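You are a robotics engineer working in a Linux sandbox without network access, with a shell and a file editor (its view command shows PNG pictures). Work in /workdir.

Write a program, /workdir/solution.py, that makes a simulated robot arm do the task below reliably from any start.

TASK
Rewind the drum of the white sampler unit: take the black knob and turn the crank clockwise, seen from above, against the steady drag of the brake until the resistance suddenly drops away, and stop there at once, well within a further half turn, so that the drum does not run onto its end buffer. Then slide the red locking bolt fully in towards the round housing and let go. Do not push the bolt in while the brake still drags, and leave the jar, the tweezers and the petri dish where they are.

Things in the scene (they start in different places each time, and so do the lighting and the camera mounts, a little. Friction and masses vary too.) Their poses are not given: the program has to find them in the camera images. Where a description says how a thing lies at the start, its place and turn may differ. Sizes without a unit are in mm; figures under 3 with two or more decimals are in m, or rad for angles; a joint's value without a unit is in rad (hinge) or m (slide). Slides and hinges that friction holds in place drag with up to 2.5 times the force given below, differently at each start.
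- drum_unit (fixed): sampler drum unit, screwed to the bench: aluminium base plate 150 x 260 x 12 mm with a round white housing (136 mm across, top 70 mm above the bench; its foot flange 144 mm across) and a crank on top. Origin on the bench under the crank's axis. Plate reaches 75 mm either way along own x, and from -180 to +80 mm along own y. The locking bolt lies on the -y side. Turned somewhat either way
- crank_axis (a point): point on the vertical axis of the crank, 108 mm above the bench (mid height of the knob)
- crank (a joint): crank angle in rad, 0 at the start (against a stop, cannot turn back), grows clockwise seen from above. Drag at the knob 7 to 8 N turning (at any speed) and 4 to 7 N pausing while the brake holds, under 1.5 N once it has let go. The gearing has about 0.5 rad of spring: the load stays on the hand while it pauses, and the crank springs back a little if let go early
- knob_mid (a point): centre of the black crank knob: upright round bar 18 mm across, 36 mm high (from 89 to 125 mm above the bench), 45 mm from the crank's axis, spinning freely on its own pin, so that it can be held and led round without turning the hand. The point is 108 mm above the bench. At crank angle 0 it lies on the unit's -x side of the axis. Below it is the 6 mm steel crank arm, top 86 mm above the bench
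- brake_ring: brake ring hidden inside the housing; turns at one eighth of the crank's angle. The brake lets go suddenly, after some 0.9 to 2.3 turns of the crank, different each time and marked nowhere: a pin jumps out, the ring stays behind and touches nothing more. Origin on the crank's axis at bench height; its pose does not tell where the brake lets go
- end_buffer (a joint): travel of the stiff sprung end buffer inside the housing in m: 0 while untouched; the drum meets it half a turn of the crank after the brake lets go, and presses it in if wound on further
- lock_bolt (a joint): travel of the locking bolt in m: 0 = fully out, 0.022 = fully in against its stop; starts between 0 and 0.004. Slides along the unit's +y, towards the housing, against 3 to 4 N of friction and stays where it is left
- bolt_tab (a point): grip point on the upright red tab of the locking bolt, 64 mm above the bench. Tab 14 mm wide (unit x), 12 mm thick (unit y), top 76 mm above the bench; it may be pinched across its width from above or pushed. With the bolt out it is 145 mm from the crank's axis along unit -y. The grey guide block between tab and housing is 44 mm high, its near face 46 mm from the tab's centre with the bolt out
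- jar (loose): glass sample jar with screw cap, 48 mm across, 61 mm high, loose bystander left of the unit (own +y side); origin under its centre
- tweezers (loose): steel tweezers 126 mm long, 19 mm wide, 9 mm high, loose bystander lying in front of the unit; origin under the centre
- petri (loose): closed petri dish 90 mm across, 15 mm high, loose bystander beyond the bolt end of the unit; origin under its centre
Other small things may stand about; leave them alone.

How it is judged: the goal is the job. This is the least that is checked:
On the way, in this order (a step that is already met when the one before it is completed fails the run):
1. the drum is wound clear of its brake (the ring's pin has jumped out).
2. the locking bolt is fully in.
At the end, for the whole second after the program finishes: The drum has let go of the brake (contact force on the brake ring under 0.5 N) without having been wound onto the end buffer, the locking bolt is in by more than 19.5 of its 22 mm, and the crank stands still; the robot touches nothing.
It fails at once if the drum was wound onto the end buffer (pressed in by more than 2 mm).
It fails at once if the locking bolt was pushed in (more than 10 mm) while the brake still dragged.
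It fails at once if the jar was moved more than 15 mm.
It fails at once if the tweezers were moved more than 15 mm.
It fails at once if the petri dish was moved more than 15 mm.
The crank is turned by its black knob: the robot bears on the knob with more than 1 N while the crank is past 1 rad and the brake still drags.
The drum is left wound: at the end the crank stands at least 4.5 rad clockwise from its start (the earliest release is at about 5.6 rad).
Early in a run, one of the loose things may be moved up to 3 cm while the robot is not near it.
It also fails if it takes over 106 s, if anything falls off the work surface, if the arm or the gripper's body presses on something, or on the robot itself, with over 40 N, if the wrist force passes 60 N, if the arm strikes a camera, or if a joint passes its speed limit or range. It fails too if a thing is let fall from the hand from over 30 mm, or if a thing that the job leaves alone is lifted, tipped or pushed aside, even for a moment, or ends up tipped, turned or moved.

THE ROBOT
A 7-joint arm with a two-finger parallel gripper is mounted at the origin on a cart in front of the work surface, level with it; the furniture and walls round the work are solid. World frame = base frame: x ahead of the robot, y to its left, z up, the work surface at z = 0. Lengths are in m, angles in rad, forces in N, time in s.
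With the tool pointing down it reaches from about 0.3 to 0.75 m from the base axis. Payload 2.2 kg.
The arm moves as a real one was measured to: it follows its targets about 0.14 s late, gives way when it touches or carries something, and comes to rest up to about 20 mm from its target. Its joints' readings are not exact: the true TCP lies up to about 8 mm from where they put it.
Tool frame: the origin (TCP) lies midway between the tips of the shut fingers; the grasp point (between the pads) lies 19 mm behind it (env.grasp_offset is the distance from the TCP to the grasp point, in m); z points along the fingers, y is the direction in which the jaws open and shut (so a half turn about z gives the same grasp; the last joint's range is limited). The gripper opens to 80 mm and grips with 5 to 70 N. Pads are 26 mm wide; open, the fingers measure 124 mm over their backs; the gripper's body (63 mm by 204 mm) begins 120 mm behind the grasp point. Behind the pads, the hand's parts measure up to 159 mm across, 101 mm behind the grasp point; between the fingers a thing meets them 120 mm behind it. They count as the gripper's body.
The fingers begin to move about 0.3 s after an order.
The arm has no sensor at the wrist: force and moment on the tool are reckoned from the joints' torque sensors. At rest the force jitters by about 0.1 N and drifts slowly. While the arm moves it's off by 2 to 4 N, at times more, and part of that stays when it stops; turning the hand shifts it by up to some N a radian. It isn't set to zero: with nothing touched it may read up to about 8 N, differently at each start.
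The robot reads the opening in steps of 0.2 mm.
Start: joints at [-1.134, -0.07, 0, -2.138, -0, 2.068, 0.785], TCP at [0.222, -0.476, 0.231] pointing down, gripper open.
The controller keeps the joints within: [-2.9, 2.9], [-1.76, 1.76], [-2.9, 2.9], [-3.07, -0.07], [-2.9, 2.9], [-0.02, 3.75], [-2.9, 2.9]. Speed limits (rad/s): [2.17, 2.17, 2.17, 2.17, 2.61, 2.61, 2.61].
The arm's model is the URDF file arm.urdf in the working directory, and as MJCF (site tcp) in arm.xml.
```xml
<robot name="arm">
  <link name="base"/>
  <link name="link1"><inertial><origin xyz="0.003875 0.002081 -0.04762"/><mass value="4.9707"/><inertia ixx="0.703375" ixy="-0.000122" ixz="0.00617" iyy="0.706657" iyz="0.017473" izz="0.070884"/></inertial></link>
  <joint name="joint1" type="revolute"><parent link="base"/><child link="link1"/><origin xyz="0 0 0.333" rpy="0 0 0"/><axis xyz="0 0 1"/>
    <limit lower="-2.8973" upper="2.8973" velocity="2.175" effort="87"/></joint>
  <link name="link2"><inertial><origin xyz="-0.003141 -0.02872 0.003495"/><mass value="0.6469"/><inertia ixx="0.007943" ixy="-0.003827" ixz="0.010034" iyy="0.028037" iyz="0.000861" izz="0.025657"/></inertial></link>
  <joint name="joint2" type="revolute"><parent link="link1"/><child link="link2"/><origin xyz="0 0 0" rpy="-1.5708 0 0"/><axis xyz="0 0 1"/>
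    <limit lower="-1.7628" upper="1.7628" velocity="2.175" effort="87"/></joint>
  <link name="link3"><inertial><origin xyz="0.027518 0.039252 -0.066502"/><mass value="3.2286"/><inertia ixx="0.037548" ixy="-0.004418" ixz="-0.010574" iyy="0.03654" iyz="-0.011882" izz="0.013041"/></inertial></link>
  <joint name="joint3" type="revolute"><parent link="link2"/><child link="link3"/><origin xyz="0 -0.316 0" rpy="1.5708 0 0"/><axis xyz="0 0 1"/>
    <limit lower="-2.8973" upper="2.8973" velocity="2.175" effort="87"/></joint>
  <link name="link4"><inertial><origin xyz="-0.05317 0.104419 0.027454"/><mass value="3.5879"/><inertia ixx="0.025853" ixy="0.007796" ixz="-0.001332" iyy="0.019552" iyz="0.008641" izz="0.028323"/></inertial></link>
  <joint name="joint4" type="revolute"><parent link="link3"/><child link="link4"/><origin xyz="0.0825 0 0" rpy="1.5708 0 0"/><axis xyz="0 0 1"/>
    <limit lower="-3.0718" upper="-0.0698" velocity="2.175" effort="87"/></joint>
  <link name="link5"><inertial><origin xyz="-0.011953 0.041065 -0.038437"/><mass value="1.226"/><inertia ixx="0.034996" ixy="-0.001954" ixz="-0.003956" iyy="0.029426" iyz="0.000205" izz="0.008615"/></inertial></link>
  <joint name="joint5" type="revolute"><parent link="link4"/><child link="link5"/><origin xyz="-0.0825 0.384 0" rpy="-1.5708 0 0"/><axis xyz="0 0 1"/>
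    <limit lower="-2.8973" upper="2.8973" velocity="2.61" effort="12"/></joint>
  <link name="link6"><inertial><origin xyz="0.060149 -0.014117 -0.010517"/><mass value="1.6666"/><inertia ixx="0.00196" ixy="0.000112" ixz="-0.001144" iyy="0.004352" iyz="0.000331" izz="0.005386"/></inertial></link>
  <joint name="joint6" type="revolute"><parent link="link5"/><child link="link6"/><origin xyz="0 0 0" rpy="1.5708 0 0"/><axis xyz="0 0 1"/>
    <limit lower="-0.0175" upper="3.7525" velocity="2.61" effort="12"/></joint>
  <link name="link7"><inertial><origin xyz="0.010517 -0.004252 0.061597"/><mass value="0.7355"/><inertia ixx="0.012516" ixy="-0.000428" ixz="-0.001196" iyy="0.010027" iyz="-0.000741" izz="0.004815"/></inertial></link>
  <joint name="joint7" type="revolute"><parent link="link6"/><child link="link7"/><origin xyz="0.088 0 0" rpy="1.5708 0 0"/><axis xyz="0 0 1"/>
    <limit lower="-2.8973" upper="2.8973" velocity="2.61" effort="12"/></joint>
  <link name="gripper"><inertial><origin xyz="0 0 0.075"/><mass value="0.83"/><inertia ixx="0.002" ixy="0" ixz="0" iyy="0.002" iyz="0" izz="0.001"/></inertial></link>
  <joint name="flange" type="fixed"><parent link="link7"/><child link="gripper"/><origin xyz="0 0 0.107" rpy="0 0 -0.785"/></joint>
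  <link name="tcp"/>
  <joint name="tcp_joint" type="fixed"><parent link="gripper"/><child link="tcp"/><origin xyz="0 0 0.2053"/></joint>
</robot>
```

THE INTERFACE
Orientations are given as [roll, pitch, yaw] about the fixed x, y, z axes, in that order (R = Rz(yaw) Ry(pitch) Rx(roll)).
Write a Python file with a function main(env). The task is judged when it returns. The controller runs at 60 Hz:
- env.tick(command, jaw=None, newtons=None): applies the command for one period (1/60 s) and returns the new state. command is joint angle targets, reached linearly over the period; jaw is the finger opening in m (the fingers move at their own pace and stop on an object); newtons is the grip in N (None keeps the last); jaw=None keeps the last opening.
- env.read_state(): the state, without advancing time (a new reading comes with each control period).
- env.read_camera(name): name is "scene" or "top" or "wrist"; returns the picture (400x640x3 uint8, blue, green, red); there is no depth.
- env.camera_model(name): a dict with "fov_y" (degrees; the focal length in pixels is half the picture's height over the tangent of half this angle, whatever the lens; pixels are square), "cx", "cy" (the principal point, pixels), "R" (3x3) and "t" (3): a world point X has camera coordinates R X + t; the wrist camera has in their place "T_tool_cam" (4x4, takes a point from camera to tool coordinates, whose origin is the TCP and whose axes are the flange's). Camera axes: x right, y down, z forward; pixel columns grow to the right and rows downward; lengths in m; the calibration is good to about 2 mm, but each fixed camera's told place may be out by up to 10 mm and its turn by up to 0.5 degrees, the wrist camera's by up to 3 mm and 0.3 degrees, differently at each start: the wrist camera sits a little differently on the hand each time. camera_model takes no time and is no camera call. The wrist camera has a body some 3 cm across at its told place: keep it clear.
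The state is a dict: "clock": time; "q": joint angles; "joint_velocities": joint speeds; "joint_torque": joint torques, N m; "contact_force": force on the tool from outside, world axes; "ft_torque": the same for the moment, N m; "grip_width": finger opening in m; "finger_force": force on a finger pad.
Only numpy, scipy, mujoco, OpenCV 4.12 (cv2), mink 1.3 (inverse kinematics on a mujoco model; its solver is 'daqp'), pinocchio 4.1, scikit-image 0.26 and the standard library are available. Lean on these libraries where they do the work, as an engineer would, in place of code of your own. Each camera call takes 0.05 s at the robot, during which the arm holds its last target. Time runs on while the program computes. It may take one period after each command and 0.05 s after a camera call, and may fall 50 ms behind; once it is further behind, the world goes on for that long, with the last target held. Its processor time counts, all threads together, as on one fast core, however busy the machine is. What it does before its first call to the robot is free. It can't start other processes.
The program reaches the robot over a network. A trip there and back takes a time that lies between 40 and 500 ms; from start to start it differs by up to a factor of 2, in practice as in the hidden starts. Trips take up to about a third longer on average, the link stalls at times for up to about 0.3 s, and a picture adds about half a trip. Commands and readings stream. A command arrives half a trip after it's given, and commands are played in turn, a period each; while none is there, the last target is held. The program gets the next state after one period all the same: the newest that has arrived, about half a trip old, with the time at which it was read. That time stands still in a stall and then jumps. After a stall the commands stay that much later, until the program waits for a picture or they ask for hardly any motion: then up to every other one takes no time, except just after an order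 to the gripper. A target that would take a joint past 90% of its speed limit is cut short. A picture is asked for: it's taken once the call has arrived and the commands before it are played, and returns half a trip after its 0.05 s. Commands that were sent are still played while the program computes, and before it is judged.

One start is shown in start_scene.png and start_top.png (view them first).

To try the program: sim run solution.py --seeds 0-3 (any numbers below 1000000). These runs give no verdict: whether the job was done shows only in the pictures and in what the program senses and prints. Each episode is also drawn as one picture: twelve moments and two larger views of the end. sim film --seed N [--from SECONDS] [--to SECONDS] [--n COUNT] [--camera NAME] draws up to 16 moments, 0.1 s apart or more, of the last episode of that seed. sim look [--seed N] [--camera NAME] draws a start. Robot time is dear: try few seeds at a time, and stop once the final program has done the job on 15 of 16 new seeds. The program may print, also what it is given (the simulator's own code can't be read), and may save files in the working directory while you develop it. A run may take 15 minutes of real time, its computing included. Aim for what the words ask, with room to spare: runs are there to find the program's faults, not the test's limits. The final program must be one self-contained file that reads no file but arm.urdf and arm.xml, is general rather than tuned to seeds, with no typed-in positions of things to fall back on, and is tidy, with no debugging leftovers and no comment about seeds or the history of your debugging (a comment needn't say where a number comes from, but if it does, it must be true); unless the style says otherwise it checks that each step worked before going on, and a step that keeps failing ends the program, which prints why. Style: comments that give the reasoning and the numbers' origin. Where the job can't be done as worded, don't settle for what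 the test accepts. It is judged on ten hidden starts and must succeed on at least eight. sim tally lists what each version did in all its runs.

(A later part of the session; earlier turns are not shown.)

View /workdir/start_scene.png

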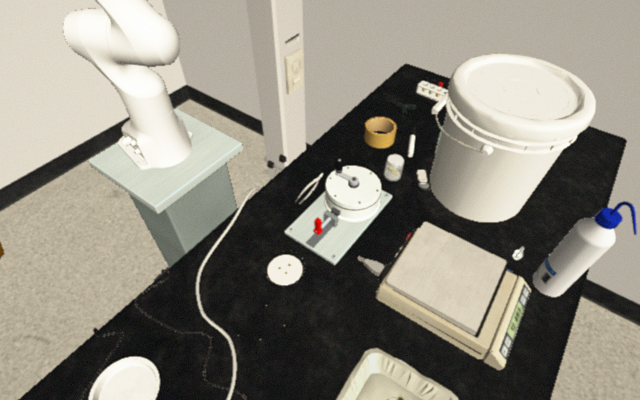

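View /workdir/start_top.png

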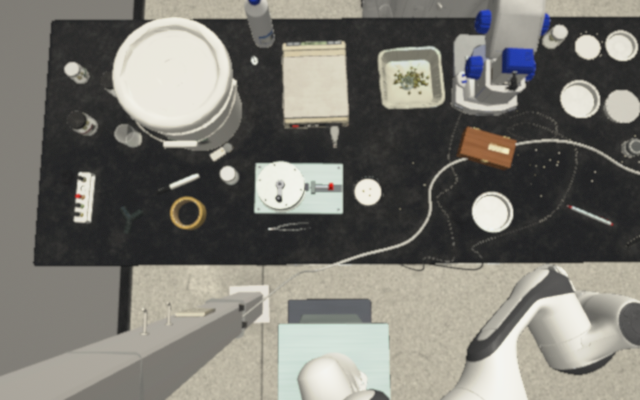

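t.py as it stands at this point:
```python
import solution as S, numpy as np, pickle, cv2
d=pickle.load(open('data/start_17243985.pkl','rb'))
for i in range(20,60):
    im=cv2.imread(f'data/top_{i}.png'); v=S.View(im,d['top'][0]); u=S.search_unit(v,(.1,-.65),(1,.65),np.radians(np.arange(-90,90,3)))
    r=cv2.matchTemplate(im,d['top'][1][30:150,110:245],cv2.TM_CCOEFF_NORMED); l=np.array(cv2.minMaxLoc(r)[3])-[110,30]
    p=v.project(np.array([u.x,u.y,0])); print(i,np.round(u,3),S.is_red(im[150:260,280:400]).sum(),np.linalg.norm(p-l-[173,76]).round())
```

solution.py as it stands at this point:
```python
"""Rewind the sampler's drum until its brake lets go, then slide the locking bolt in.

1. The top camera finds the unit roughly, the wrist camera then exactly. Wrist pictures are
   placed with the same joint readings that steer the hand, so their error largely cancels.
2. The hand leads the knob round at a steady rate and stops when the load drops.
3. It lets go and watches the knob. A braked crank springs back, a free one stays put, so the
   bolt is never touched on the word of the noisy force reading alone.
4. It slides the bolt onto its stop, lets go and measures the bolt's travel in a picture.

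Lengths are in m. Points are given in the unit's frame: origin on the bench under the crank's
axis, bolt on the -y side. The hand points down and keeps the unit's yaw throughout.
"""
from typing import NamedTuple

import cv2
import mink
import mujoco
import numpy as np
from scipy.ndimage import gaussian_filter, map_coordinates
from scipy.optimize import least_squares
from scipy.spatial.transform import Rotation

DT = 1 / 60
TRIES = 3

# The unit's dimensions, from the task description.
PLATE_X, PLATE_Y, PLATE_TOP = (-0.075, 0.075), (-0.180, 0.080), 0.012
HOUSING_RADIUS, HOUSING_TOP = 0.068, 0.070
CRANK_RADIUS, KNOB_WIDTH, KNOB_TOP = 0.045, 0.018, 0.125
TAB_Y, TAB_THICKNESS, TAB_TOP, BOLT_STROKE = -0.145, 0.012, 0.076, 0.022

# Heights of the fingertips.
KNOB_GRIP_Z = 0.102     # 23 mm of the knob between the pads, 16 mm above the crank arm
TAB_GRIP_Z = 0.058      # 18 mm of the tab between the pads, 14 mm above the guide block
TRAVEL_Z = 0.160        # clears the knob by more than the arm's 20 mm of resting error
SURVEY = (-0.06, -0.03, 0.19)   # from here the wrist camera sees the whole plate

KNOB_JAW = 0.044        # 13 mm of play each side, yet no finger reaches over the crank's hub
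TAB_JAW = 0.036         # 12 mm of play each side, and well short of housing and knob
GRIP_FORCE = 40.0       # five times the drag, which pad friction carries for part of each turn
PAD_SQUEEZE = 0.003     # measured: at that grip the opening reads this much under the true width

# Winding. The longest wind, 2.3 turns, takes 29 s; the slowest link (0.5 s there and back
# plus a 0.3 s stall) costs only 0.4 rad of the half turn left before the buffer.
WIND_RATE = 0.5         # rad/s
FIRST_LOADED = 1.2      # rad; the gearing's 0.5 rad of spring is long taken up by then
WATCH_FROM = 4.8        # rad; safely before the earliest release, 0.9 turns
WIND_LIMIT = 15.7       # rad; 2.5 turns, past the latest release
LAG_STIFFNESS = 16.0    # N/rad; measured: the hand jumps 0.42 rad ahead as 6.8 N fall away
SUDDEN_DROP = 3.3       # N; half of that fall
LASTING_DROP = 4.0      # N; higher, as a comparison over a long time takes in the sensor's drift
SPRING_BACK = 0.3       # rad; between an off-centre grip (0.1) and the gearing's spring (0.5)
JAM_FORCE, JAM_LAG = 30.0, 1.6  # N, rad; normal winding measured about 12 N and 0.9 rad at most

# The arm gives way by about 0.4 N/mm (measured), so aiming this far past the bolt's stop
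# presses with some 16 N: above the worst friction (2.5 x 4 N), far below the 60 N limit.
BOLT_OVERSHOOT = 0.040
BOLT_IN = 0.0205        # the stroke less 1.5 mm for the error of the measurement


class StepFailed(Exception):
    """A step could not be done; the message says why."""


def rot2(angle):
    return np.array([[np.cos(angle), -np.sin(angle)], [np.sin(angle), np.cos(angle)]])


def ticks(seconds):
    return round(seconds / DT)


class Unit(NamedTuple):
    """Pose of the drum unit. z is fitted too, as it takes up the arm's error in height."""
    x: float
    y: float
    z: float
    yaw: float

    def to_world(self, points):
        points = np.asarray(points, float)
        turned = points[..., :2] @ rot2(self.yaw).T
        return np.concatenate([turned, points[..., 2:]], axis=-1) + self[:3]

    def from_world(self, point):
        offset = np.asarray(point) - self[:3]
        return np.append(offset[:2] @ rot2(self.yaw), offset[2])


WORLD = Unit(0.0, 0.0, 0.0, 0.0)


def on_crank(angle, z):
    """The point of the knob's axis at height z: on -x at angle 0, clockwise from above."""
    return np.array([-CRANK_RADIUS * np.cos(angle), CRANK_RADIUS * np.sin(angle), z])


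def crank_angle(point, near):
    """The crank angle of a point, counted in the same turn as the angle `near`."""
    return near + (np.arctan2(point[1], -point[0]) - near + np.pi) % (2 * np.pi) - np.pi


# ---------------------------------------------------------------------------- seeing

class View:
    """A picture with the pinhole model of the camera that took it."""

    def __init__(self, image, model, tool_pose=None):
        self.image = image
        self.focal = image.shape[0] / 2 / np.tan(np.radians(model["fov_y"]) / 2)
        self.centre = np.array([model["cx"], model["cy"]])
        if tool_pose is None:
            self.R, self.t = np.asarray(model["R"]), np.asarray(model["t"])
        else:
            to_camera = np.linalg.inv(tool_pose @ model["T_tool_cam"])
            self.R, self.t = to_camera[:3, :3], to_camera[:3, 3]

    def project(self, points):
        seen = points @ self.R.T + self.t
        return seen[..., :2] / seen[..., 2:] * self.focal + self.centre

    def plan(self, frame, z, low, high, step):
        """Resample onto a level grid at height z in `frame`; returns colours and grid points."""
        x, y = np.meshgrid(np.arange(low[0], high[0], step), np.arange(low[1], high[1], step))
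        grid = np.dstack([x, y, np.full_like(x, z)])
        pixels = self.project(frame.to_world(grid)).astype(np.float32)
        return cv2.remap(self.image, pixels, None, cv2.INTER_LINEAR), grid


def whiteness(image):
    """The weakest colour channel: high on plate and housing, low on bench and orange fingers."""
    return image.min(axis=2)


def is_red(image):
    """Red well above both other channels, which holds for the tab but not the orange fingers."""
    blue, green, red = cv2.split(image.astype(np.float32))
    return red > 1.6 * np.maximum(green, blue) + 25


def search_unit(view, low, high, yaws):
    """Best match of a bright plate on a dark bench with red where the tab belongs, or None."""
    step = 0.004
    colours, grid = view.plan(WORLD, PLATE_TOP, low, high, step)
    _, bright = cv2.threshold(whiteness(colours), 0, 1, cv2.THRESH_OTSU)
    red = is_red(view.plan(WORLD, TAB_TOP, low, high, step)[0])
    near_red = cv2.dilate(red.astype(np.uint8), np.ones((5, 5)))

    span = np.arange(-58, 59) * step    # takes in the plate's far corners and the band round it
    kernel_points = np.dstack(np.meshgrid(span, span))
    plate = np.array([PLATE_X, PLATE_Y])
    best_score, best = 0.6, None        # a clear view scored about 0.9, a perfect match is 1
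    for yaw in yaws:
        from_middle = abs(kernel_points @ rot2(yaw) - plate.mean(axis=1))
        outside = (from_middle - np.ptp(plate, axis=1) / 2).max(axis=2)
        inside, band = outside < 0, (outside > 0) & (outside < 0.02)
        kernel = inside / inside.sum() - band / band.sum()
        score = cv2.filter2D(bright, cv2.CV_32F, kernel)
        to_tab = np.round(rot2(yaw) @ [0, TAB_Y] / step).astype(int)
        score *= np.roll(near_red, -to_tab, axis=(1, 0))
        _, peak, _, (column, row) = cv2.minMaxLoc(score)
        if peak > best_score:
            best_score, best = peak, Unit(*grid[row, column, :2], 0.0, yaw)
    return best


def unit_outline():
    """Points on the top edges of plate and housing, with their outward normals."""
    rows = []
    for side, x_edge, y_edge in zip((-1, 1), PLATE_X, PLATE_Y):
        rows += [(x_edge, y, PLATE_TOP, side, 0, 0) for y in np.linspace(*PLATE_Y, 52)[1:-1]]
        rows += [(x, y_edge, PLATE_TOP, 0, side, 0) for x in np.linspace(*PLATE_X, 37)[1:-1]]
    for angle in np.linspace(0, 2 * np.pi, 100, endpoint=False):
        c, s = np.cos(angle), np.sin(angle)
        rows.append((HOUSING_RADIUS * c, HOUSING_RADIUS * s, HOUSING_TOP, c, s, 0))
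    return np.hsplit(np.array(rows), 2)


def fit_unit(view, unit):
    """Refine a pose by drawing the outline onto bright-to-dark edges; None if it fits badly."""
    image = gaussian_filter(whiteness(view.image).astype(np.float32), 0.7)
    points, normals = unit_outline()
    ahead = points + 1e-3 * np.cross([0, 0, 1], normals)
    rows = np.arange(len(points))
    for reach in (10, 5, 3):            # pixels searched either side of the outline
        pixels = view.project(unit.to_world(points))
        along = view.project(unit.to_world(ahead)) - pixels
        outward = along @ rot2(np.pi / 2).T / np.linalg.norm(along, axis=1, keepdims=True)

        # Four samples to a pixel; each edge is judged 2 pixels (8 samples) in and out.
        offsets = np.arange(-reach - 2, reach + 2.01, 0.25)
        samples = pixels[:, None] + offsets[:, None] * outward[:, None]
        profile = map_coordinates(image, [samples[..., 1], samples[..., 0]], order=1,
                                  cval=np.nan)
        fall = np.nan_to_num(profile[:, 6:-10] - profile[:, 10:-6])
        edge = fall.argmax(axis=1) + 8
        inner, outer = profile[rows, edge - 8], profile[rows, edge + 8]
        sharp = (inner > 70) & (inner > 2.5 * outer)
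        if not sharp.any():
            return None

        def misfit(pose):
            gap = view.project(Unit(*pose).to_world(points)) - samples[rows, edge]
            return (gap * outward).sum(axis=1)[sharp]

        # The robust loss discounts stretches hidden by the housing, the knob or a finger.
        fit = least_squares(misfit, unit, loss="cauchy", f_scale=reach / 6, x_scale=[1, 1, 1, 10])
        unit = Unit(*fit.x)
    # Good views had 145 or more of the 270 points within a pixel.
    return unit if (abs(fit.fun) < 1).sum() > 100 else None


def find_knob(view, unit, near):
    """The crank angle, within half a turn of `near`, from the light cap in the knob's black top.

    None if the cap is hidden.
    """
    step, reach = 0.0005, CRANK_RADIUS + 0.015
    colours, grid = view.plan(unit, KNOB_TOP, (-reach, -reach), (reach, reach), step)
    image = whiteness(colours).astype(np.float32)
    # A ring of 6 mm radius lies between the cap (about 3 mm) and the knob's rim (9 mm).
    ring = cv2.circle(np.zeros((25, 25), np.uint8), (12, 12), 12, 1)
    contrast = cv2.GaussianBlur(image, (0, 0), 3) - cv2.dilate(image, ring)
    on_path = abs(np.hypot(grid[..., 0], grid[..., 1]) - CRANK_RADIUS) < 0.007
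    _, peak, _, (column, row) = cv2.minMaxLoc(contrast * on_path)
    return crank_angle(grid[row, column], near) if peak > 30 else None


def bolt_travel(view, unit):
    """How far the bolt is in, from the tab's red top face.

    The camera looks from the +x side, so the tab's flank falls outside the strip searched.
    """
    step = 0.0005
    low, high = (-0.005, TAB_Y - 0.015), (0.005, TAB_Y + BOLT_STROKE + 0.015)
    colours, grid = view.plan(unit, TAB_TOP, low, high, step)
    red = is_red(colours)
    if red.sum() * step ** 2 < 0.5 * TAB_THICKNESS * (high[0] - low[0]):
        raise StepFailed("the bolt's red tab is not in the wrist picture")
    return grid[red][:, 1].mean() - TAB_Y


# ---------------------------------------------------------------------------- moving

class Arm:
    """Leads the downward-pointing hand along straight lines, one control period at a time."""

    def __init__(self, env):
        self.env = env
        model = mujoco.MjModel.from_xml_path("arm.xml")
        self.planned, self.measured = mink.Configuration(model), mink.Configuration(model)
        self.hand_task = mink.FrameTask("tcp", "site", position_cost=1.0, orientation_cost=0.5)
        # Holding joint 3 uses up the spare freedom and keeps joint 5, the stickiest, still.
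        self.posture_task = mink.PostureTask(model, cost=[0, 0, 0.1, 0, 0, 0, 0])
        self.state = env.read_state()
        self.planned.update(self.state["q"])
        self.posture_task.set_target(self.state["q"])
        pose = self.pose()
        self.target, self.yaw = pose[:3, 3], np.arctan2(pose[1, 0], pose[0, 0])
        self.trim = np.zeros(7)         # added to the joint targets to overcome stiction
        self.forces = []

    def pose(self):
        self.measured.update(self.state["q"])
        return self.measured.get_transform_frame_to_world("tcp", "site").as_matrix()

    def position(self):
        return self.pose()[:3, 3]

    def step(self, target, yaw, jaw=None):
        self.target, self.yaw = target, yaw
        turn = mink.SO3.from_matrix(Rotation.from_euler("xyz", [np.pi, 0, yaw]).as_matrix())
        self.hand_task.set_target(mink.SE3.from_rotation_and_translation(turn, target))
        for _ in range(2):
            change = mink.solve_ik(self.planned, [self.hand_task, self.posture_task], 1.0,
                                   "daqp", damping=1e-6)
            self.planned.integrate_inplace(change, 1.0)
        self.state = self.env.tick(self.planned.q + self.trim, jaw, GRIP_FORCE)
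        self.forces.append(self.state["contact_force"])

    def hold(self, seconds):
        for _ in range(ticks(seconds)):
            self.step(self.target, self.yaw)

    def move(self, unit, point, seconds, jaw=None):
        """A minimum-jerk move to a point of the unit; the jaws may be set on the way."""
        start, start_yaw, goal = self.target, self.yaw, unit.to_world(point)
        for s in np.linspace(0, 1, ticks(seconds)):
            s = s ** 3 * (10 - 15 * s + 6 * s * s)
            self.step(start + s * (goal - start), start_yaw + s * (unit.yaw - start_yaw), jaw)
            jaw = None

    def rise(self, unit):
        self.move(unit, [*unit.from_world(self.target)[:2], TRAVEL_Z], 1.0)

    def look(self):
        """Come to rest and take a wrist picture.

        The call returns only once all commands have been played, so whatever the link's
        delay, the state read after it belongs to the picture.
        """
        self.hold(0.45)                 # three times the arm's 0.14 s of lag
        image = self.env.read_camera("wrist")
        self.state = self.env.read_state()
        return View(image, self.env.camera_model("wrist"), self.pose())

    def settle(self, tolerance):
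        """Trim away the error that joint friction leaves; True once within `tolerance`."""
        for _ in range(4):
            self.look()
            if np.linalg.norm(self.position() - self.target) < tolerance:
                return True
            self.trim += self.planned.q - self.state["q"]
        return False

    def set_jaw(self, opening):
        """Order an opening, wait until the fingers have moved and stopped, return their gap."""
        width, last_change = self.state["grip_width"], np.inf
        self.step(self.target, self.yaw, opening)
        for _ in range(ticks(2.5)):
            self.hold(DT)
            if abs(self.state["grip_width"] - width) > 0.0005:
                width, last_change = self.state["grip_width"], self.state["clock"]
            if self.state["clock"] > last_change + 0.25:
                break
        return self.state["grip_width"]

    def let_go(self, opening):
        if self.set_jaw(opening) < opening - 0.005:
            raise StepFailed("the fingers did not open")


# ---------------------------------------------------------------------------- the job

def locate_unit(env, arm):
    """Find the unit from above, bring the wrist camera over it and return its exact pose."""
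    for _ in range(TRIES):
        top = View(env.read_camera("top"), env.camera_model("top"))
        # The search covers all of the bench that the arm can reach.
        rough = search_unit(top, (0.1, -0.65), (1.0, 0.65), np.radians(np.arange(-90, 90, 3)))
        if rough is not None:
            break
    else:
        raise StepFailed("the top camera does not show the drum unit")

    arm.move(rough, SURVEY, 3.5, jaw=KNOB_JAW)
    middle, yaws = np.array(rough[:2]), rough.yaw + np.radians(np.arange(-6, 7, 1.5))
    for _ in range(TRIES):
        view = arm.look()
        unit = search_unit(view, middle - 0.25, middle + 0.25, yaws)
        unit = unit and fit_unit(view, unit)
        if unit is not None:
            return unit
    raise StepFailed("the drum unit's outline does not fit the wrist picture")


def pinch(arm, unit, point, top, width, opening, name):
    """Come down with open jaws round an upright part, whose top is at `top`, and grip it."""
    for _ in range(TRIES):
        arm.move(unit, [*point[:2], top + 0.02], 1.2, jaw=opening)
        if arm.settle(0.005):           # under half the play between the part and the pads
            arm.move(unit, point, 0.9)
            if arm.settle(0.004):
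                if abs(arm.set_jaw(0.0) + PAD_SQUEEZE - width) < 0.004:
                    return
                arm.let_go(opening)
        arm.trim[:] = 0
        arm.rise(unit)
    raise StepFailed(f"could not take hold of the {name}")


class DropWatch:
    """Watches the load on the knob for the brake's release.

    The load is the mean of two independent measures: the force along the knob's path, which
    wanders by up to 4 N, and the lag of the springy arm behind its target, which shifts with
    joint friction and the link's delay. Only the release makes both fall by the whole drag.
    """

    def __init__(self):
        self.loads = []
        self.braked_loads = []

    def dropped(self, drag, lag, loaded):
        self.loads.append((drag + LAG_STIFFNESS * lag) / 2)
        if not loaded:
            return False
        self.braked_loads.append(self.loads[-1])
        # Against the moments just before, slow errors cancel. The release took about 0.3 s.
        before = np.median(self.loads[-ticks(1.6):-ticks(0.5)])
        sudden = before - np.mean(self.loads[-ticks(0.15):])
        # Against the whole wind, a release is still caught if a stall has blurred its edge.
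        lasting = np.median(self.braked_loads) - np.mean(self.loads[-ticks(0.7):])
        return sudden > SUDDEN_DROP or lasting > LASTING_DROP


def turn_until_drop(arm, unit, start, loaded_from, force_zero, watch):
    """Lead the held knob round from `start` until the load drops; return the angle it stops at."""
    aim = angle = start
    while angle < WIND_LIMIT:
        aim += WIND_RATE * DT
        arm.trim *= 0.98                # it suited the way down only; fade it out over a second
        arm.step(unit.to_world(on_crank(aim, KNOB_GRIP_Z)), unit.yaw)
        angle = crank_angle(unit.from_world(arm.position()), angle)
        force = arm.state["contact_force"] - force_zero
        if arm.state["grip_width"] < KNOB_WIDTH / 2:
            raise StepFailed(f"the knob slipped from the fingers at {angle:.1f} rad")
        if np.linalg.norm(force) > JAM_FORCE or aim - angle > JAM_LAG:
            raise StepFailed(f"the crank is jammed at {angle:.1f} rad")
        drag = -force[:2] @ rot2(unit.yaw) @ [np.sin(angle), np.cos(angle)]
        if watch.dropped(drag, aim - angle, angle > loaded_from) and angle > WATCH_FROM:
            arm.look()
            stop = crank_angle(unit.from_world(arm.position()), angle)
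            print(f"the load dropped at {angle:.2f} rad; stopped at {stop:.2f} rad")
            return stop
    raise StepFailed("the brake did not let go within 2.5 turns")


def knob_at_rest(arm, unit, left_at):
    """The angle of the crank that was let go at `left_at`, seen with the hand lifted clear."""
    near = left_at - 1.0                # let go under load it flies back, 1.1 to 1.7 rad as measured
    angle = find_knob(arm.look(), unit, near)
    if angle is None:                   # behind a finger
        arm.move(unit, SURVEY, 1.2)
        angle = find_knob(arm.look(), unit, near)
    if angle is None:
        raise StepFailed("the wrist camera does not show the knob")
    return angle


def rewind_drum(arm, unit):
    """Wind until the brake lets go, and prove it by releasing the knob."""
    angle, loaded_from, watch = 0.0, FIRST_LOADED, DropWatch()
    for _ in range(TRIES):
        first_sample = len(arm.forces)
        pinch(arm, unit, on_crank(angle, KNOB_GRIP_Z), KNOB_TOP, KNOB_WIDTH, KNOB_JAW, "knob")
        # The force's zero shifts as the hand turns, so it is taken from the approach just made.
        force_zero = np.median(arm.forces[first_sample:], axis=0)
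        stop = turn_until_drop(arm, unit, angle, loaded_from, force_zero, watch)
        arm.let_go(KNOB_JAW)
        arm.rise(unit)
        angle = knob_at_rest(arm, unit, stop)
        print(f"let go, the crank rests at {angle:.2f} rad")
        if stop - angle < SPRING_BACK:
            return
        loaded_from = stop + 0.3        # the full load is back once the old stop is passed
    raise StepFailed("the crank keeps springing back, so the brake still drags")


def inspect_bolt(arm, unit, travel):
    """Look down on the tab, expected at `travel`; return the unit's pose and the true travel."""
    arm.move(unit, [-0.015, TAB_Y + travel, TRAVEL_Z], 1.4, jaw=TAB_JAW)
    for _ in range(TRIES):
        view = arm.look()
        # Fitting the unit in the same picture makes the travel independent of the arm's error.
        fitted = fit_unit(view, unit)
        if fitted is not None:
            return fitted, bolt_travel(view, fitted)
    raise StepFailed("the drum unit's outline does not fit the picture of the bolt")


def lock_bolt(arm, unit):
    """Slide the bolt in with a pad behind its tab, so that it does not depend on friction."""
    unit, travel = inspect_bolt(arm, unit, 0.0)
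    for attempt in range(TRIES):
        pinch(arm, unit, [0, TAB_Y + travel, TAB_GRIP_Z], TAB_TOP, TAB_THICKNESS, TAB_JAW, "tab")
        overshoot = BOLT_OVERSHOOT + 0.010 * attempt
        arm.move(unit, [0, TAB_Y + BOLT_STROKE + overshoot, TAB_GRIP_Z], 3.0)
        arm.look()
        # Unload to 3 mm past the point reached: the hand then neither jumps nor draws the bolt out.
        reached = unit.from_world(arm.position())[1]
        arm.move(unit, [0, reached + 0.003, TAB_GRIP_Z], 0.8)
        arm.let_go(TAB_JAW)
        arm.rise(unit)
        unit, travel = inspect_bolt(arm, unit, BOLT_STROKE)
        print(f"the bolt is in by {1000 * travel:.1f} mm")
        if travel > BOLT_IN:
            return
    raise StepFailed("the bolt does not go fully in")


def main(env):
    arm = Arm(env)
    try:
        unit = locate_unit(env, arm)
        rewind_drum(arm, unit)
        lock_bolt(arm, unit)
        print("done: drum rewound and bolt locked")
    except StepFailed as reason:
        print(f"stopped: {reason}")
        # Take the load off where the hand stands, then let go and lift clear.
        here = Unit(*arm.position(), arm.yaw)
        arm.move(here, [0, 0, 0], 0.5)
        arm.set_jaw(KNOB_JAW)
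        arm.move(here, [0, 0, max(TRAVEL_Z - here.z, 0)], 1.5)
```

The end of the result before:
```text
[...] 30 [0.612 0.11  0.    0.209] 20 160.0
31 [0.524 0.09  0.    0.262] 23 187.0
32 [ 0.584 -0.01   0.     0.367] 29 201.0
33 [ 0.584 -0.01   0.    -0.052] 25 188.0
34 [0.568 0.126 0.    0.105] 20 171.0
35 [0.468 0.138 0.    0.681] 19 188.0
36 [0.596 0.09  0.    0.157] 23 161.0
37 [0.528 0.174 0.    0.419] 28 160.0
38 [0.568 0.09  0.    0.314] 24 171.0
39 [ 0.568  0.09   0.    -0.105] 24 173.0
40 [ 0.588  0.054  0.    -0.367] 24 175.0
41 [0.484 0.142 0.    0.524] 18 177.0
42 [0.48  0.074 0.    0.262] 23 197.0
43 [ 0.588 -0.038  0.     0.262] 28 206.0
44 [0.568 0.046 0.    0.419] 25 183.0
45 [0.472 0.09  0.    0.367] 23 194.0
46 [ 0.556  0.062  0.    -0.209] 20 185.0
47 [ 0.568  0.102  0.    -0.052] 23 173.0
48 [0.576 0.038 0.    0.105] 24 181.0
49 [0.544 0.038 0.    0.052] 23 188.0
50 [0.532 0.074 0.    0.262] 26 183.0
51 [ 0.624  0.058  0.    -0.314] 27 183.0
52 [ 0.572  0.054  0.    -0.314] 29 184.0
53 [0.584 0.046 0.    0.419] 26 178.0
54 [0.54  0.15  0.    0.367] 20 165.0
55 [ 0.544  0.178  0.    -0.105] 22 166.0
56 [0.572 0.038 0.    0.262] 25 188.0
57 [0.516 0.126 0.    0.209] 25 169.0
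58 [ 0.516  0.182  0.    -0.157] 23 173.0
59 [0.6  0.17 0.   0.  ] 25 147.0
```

```bash
cd /workdir; (cat solution.py hook.py; echo "FALSE_AT=()") > dev.py; for s in 59 35 40; do sim run dev.py --seeds $s; done
```

```text
seed 59: ran (47.29 s, 0.28 s of it while the program computed)
  peaks (forces smoothed over 0.04 s; joint_speed as a share of its limit): {'wrist_N': 15.87, 'joint_speed': 0.38}
  printed:
    the load dropped at 6.14 rad; stopped at 6.48 rad
    let go, the crank rests at 6.48 rad
    the bolt is in by 21.5 mm
    done: drum rewound and bolt locked
    pre-release max sudden/lasting [0.94 0.36] median drag/lag [8.03 0.75] looks 14
    1855062
seed 59 drawn, picture: /workdir/pics/film_11_59.png
1 run
seed 35: ran (46.4 s, 0.28 s of it while the program computed)
  peaks (forces smoothed over 0.04 s; joint_speed as a share of its limit): {'wrist_N': 16.18, 'joint_speed': 0.36}
  printed:
    the load dropped at 6.50 rad; stopped at 7.06 rad
    let go, the crank rests at 7.08 rad
    the bolt is in by 21.4 mm
    done: drum rewound and bolt locked
    pre-release max sudden/lasting [1.19 0.65] median drag/lag [7.99 0.74] looks 11
    1861177
seed 35 drawn, picture: /workdir/pics/film_12_35.png
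1 run
seed 40: ran (56.8 s, 0.32 s of it while the program computed)
  peaks (forces smoothed over 0.04 s; joint_speed as a share of its limit): {'wrist_N': 16.15, 'joint_speed': 0.34}
  printed:
    the load dropped at 11.63 rad; stopped at 12.20 rad
    let go, the crank rests at 12.26 rad
    the bolt is in by 21.1 mm
    done: drum rewound and bolt locked
    pre-release max sudden/lasting [1.81 1.55] median drag/lag [8.12 0.74] looks 14
    1869539
seed 40 drawn, picture: /workdir/pics/film_13_40.png
1 run
```

View /workdir/pics/film_11_59.png

```bash
cd /workdir; cat > t.py <<'E'
import solution as S, numpy as np, pickle, glob
for f in sorted(glob.glob('data/h_18[2-9]*')):
    L,P,W=pickle.load(open(f,'rb')); print(f,[tuple(((p[2][:3,3]-p[3])*1e3).round().astype(int).tolist()) for p in P])
    t=np.array([l['clock'] for l in L]); F=np.array([l['contact_force'] for l in L]); m=(t>W[0,0])&(t<W[-1,0]); w=np.array([l['grip_width'] for l in L])
    print('   maxF wind',np.linalg.norm(F[m]-F[:400].mean(0),axis=1).max().round(1),'lag',W[:,2].max().round(2),'w',w[m].min(),w[m].max(),w.min())
E
python t.py; awk 'length>100' solution.py
```

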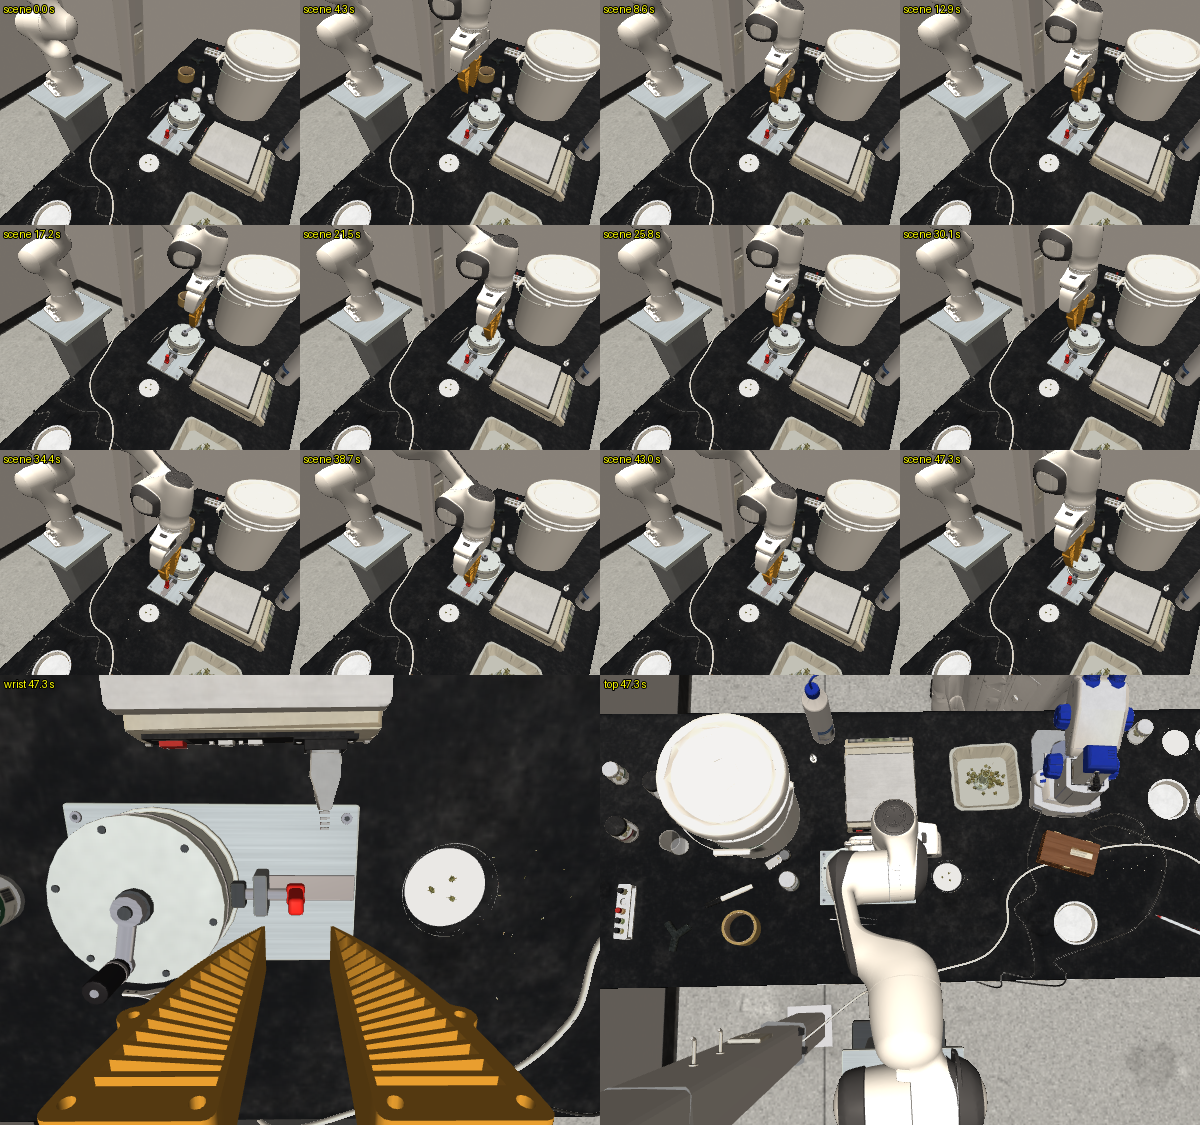

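```text
data/h_1825170.pkl [(-7, -3, -2), (-6, -4, -2), (-1, 1, 1), (5, 2, 0), (3, 1, -3), (2, 0, -3), (-6, 2, -2), (3, 1, -7), (4, -2, -6), (-5, -2, -3), (-1, 0, -1), (3, -1, 1), (0, -40, 1), (12, -2, -4)]
   maxF wind 12.3 lag 0.92 w 0.014849999999999999 0.014849999999999999 0.009503999999999999
data/h_1826238.pkl [(-4, -2, -3), (-7, -4, -2), (-1, 1, 1), (5, 2, 0), (4, 1, -3), (2, 0, -2), (9, -2, -2), (3, -1, -7), (-3, 3, -3), (-7, 1, -2), (-1, 1, 1), (4, 0, -1), (7, -38, -1), (15, -4, -5)]
   maxF wind 14.8 lag 0.94 w 0.014849999999999999 0.014849999999999999 0.009503999999999999
data/h_1827508.pkl [(-5, -4, -3), (-6, -5, -2), (-1, 1, 1), (5, 2, 0), (3, 1, -3), (2, 1, -3), (-3, 6, -2), (2, 3, -7), (3, 0, -6), (-5, -1, -3), (-1, -1, -1), (3, -1, 1), (-1, -38, 1), (12, -2, -4)]
   maxF wind 12.8 lag 0.95 w 0.014849999999999999 0.014849999999999999 0.009503999999999999
data/h_1855062.pkl [(-3, -2, -3), (-6, -4, -3), (-1, 0, 1), (5, 2, 0), (4, 1, -3), (2, 0, -2), (0, -8, -2), (4, -5, -7), (-2, -1, -4), (-7, -1, -2), (-1, -1, 1), (3, -1, -1), (3, -40, -1), (14, -2, -5)]
   maxF wind 12.5 lag 0.87 w 0.014849999999999999 0.014849999999999999 0.009503999999999999
data/h_1861177.pkl [(-7, -2, -2), (-2, -3, 0), (-2, -3, -1), (-5, -9, -1), (5, -6, -7), (-2, -2, -4), (-4, -6, -2), (-1, -1, -1), (2, -1, 1), (26, -30, 0), (12, 4, -5)]
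   maxF wind 16.0 lag 0.98 w 0.014849999999999999 0.014849999999999999 0.009503999999999999
data/h_1869539.pkl [(-7, -3, -3), (-6, -3, -3), (-1, 1, 2), (4, 1, 0), (3, 0, -2), (2, 0, -3), (1, -5, -3), (3, -4, -7), (8, -1, -8), (-4, 3, -3), (-1, -1, -1), (2, -2, 1), (-10, -40, 1), (11, -7, -4)]
   maxF wind 14.1 lag 0.94 w 0.015047999999999999 0.015047999999999999 0.009503999999999999
    near = left_at - 1.0                # let go under load it flies back, 1.1 to 1.7 rad as measured
```

```bash
cd /workdir; cat > t.py <<'E'
import numpy as np, pickle, glob
src=open('solution.py').read().replace("    return unit if (abs","    print((abs(fit.fun)<1).sum(),end=' ')\n    return unit if (abs").replace("    return crank_angle(grid[row","    print('cap',round(peak),end=' ')\n    return crank_angle(grid[row")
exec(src)
M=pickle.load(open('data/start_17243985.pkl','rb'))['wrist'][0]
for f in sorted(glob.glob('data/h_18[2-9]*')):
    L,P,W=pickle.load(open(f,'rb')); V=[View(p[1],M,p[2]) for p in P]; y=np.arctan2(P[0][2][1,0],P[0][2][0,0]); c=P[0][2][:2,3]
    u=fit_unit(V[0],search_unit(V[0],c-.3,c+.3,y+np.radians(np.arange(-6,7,1.5)))); k=[i for i,p in enumerate(P) if p[0]>W[-1,0]][0]
    fit_unit(V[k+2],u); fit_unit(V[-1],u); find_knob(V[k+1],u,0); print()
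E
python t.py
```

```text
176 179 166 cap 114 
173 166 154 cap 147 
174 173 149 cap 105 
171 167 152 cap 123 
175 177 160 cap 115 
175 174 169 cap 114
```

```bash
cd /workdir; python - <<'E'
s=open('solution.py').read()
def rep(a,b):
    global s
    assert s.count(a)==1,a
    s=s.replace(a,b)
rep("about 12 N and 0.9 rad at most","16 N and 1 rad at most")
rep("# let go under load it flies back, 1.1 to 1.7 rad as measured","# under load it flies back, 1.1 to 1.7 rad as measured")
rep("# Good views had 145 or more of the 270 points within a pixel.","# Clear views put some 150 to 180 of the 270 points within a pixel.")
rep("    return crank_angle(grid[row, column], near) if","    # The cap measured 100 grey levels or more above its ring; 30 allows for dim light.\n    return crank_angle(grid[row, column], near) if")
rep("before the buffer.","before the buffer.")
open('solution.py','w').write(s)
E
sim run solution.py --seeds 1000-1007
```

```text
seed 1000: ran (49.04 s, 0.24 s of it while the program computed)
  peaks (forces smoothed over 0.04 s; joint_speed as a share of its limit): {'wrist_N': 17.05, 'joint_speed': 0.33}
  printed:
    the load dropped at 8.07 rad; stopped at 8.55 rad
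    let go, the crank rests at 8.45 rad
    the bolt is in by 21.7 mm
    done: drum rewound and bolt locked
seed 1001: ran (58.84 s, 0.21 s of it while the program computed)
  peaks (forces smoothed over 0.04 s; joint_speed as a share of its limit): {'wrist_N': 13.9, 'joint_speed': 0.25}
  printed:
    the load dropped at 13.82 rad; stopped at 14.36 rad
    let go, the crank rests at 14.38 rad
    the bolt is in by 21.7 mm
    done: drum rewound and bolt locked
seed 1002: ran (51.42 s, 0.3 s of it while the program computed)
  peaks (forces smoothed over 0.04 s; joint_speed as a share of its limit): {'wrist_N': 16.86, 'joint_speed': 0.32}
  printed:
    the load dropped at 9.01 rad; stopped at 9.57 rad
    let go, the crank rests at 9.58 rad
    the bolt is in by 21.8 mm
    done: drum rewound and bolt locked
seed 1003: ran (61.53 s, 0.21 s of it while the program computed)
  peaks (forces smoothed over 0.04 s; joint_speed as a share of its limit): {'wrist_N': 16.66, 'joint_speed': 0.42}
  printed:
    the load dropped at 13.34 rad; stopped at 13.88 rad
    let go, the crank rests at 13.77 rad
    the bolt is in by 21.4 mm
    done: drum rewound and bolt locked
seed 1004: ran (57.34 s, 0.24 s of it while the program computed)
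  peaks (forces smoothed over 0.04 s; joint_speed as a share of its limit): {'wrist_N': 16.87, 'joint_speed': 0.34}
  printed:
    the load dropped at 11.87 rad; stopped at 12.37 rad
    let go, the crank rests at 12.37 rad
    the bolt is in by 22.0 mm
    done: drum rewound and bolt locked
seed 1005: ran (55.67 s, 0.21 s of it while the program computed)
  peaks (forces smoothed over 0.04 s; joint_speed as a share of its limit): {'wrist_N': 15.31, 'joint_speed': 0.36}
  printed:
    the load dropped at 10.34 rad; stopped at 10.82 rad
    let go, the crank rests at 10.93 rad
    the bolt is in by 21.6 mm
    done: drum rewound and bolt locked
seed 1006: ran (57.37 s, 0.23 s of it while the program computed)
  peaks (forces smoothed over 0.04 s; joint_speed as a share of its limit): {'wrist_N': 15.85, 'joint_speed': 0.35}
  printed:
    the load dropped at 11.48 rad; stopped at 12.05 rad
    let go, the crank rests at 12.11 rad
    the bolt is in by 21.5 mm
    done: drum rewound and bolt locked
seed 1007: ran (61.28 s, 0.41 s of it while the program computed)
  peaks (forces smoothed over 0.04 s; joint_speed as a share of its limit): {'wrist_N': 16.99, 'joint_speed': 0.44}
  printed:
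    the load dropped at 13.01 rad; stopped at 13.45 rad
    let go, the crank rests at 13.38 rad
    the bolt is in by 21.5 mm
    done: drum rewound and bolt locked
seed 1000 drawn, picture: /workdir/pics/film_21_1000.png
seed 1001 drawn, picture: /workdir/pics/film_21_1001.png
seed 1002 drawn, picture: /workdir/pics/film_21_1002.png
seed 1003 drawn, picture: /workdir/pics/film_21_1003.png
seed 1004 drawn, picture: /workdir/pics/film_21_1004.png
seed 1005 drawn, picture: /workdir/pics/film_21_1005.png
seed 1006 drawn, picture: /workdir/pics/film_21_1006.png
seed 1007 drawn, picture: /workdir/pics/film_21_1007.png
8 run
```

```bash
cd /workdir; sim run solution.py --seeds 1008-1015 | grep -v drawn; python -c "
import cv2,glob,numpy as np
o=[]
for s in range(1000,1016):
    im=cv2.imread(glob.glob(f'pics/film_*_{s}.png')[0]); a=im[60:200,110:250]; b=im[510:650,1010:1150]
    t=np.hstack([cv2.resize(im[740:1040,0:540],(504,280)),np.vstack([a,b])]); cv2.putText(t,str(s),(5,20),0,.7,(0,255,255),2); o.append(t)
o+= [o[0]*0]*2
cv2.imwrite('m.png',np.vstack([np.hstack(o[i:i+3]) for i in range(0,18,3)]))"; sim tally
```

View /workdir/m.png

```text
seed 1008: ran (62.08 s, 0.21 s of it while the program computed)
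  peaks (forces smoothed over 0.04 s; joint_speed as a share of its limit): {'wrist_N': 15.6, 'joint_speed': 0.28}
  printed:
    the load dropped at 14.34 rad; stopped at 14.97 rad
    let go, the crank rests at 14.95 rad
    the bolt is in by 21.6 mm
    done: drum rewound and bolt locked
seed 1009: ran (62.57 s, 0.22 s of it while the program computed)
  peaks (forces smoothed over 0.04 s; joint_speed as a share of its limit): {'wrist_N': 17.85, 'joint_speed': 0.39}
  printed:
    the load dropped at 14.05 rad; stopped at 14.57 rad
    let go, the crank rests at 14.47 rad
    the bolt is in by 21.6 mm
    done: drum rewound and bolt locked
seed 1010: ran (51.98 s, 0.21 s of it while the program computed)
  peaks (forces smoothed over 0.04 s; joint_speed as a share of its limit): {'wrist_N': 14.11, 'joint_speed': 0.29}
  printed:
    the load dropped at 9.68 rad; stopped at 10.09 rad
    let go, the crank rests at 10.19 rad
    the bolt is in by 21.7 mm
    done: drum rewound and bolt locked
seed 1011: ran (59.5 s, 0.23 s of it while the program computed)
  peaks (forces smoothed over 0.04 s; joint_speed as a share of its limit): {'wrist_N': 18.18, 'joint_speed': 0.34}
  printed:
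    the load dropped at 13.23 rad; stopped at 13.74 rad
    let go, the crank rests at 13.73 rad
    the bolt is in by 22.0 mm
    done: drum rewound and bolt locked
seed 1012: ran (60.56 s, 0.2 s of it while the program computed)
  peaks (forces smoothed over 0.04 s; joint_speed as a share of its limit): {'wrist_N': 19.8, 'joint_speed': 0.36}
  printed:
    the load dropped at 13.50 rad; stopped at 13.94 rad
    let go, the crank rests at 13.95 rad
    the bolt is in by 21.6 mm
    done: drum rewound and bolt locked
seed 1013: ran (52.67 s, 0.17 s of it while the program computed)
  peaks (forces smoothed over 0.04 s; joint_speed as a share of its limit): {'wrist_N': 14.61, 'joint_speed': 0.31}
  printed:
    the load dropped at 9.95 rad; stopped at 10.28 rad
    let go, the crank rests at 10.23 rad
    the bolt is in by 21.7 mm
    done: drum rewound and bolt locked
seed 1014: ran (49.5 s, 0.39 s of it while the program computed)
  peaks (forces smoothed over 0.04 s; joint_speed as a share of its limit): {'wrist_N': 15.06, 'joint_speed': 0.3}
  printed:
    the load dropped at 9.04 rad; stopped at 9.52 rad
    let go, the crank rests at 9.54 rad
    the bolt is in by 21.2 mm
    done: drum rewound and bolt locked
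seed 1015: ran (53.95 s, 0.15 s of it while the program computed)
  peaks (forces smoothed over 0.04 s; joint_speed as a share of its limit): {'wrist_N': 14.62, 'joint_speed': 0.36}
  printed:
    the load dropped at 8.99 rad; stopped at 9.54 rad
    let go, the crank rests at 9.62 rad
    the bolt is in by 21.5 mm
    done: drum rewound and bolt locked
8 run
version 1, probe0.py: 2 runs, on seeds 0-1; peak wrist force 0 N, highest fall 0 mm, largest shift of a thing to be left alone 0 mm
version 2, run1.py: 1 runs, on seeds 2; peak wrist force 2 N, highest fall 0 mm, largest shift of a thing to be left alone 0 mm
version 3, run2.py: 2 runs, on seeds 3-4; peak wrist force 12 N, highest fall 0 mm, largest shift of a thing to be left alone 0 mm
version 4, dev_false.py: 1 runs, on seeds 4; peak wrist force 11 N, highest fall 0 mm, largest shift of a thing to be left alone 0 mm
version 5, dev_false.py: 1 runs, on seeds 4; peak wrist force 18 N, highest fall 0 mm, largest shift of a thing to be left alone 0 mm
version 6, dev.py: 3 runs, on seeds 5-7; peak wrist force 18 N, highest fall 0 mm, largest shift of a thing to be left alone 0 mm
version 7, dev.py: 3 runs, on seeds 35,40,59; peak wrist force 16 N, highest fall 0 mm, largest shift of a thing to be left alone 0 mm
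version 8, solution.py as it stands: 16 runs, on seeds 1000-1015; peak wrist force 20 N, highest fall 0 mm, largest shift of a thing to be left alone 0 mm
```

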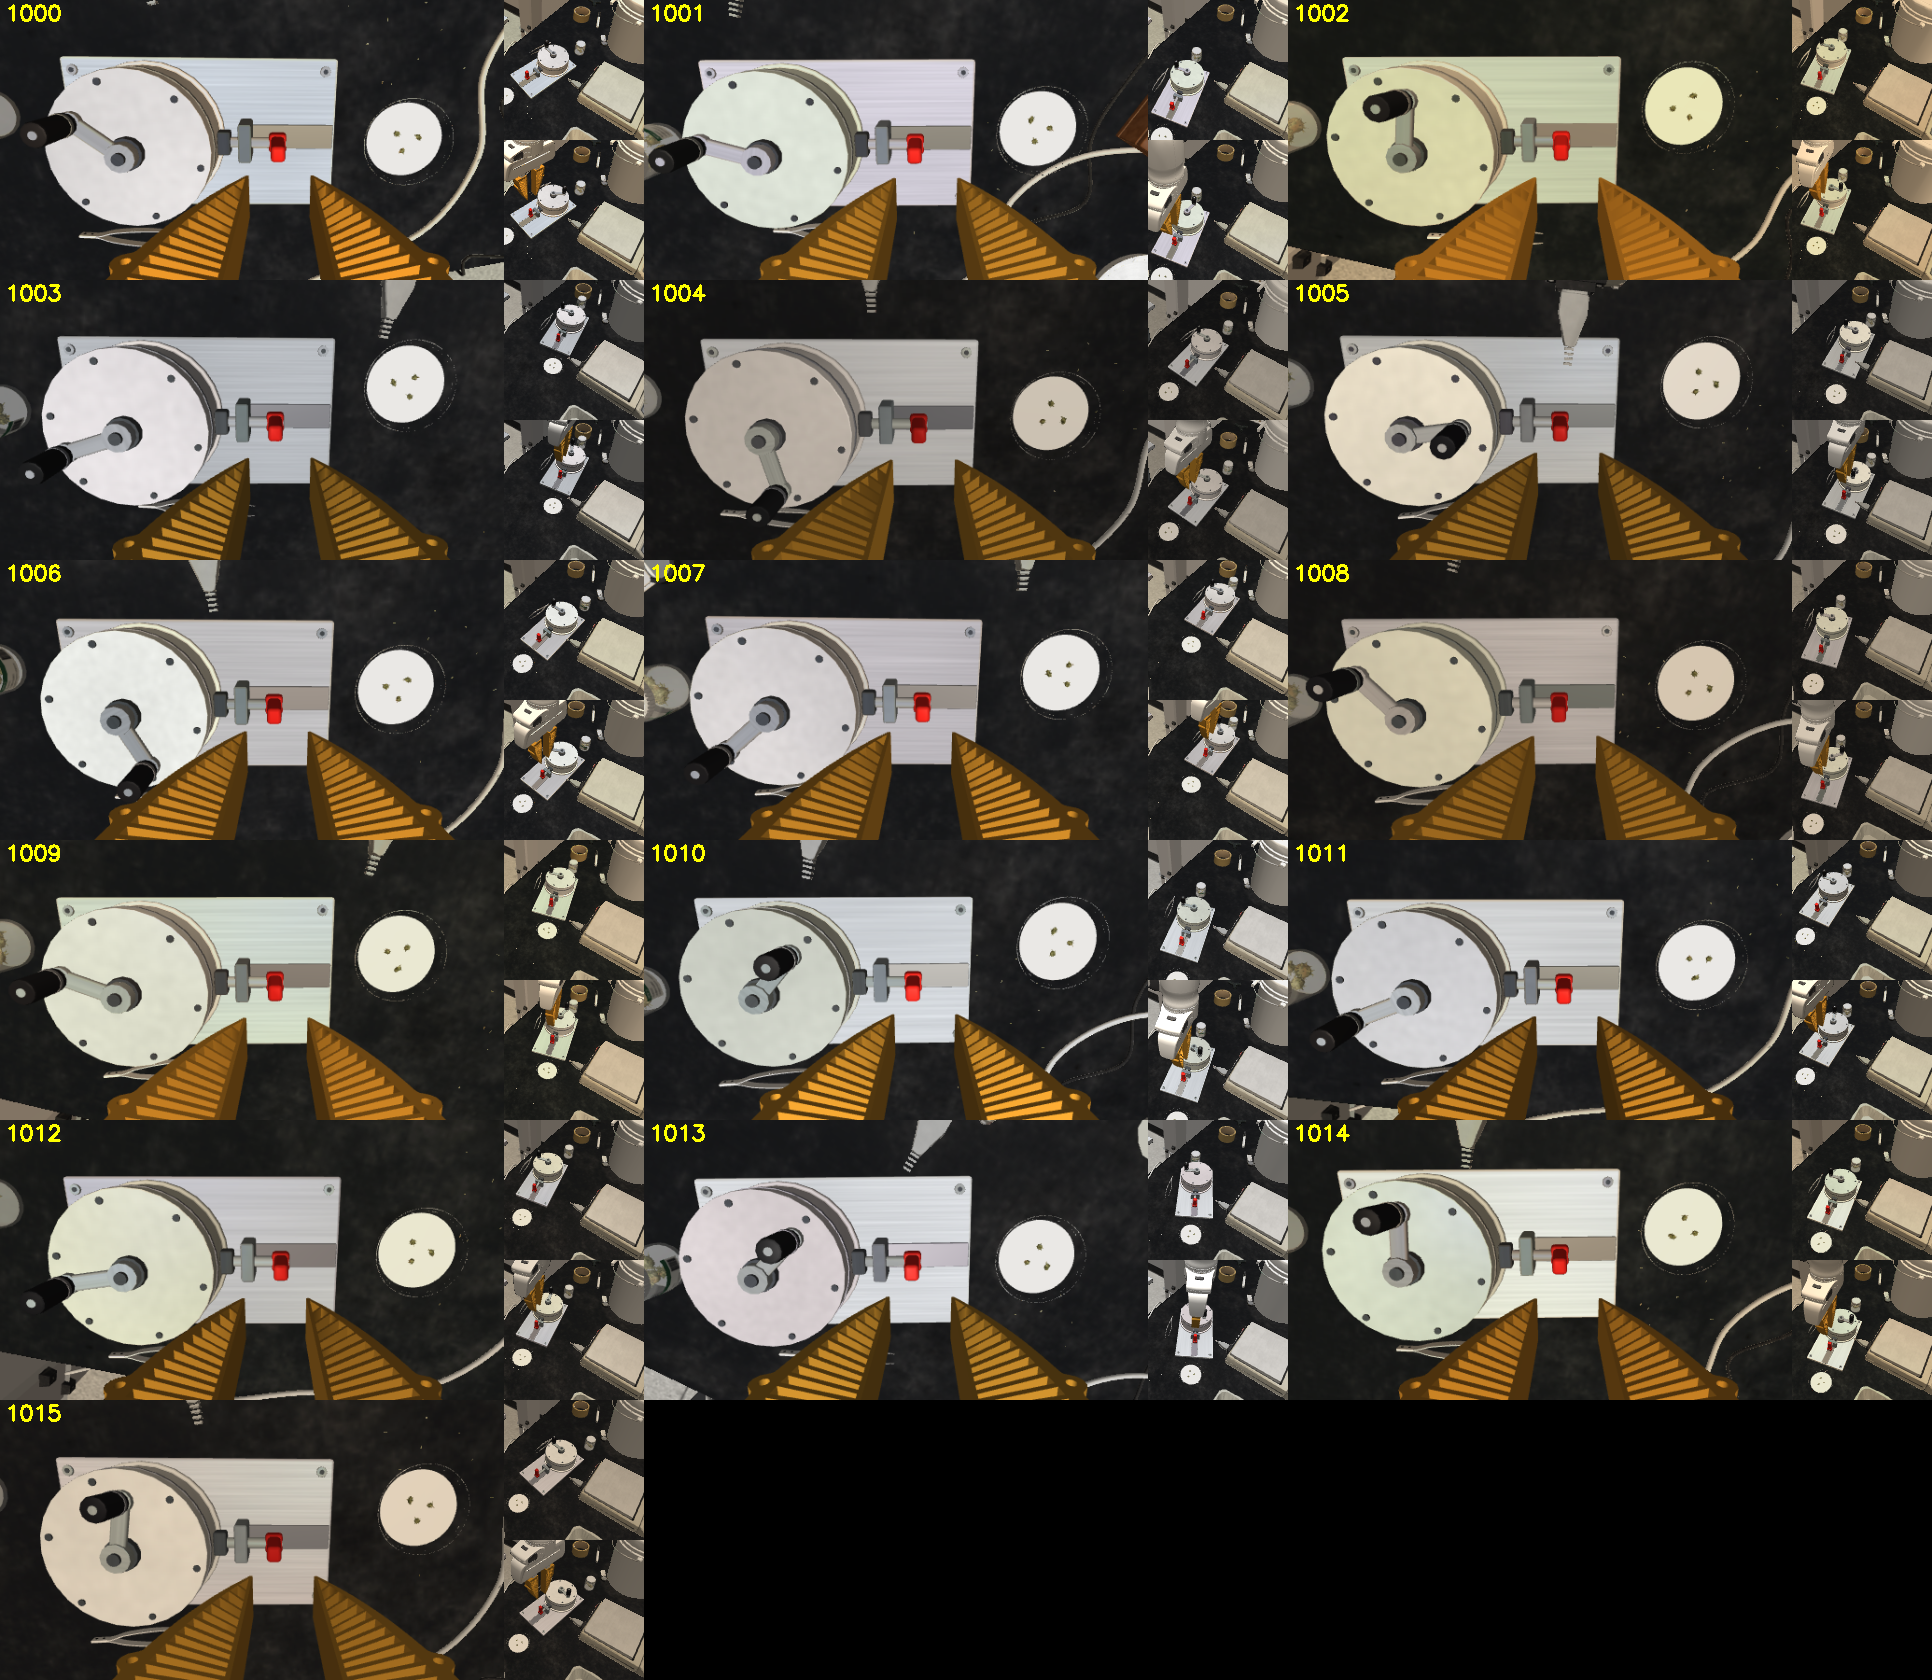

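```bash
cd /workdir; python - <<'E'
import solution as S,pickle,glob,cv2
for f in sorted(glob.glob('data/h_*')):
    P=pickle.load(open(f,'rb'))[1]; print(S.is_red(P[0][1][260:]).sum(),end=' ')
print([int(S.is_red(cv2.imread(glob.glob(f'pics/film_*_{s}.png')[0])[960:1125,:600]).sum()) for s in range(1000,1016)])
E
mkdir -p dev; mv lib.py probe*.py run?.py t.py an*.py plot.py hook.py dev*.py m.png m2.png data dev/; rm -rf __pycache__; ls
```

```text
0 0 0 3 0 0 29 0 [0, 0, 0, 0, 0, 0, 0, 0, 0, 0, 0, 0, 0, 0, 0, 0]
arm.urdf
arm.xml
dev
pics
solution.py
start_scene.png
start_top.png
```

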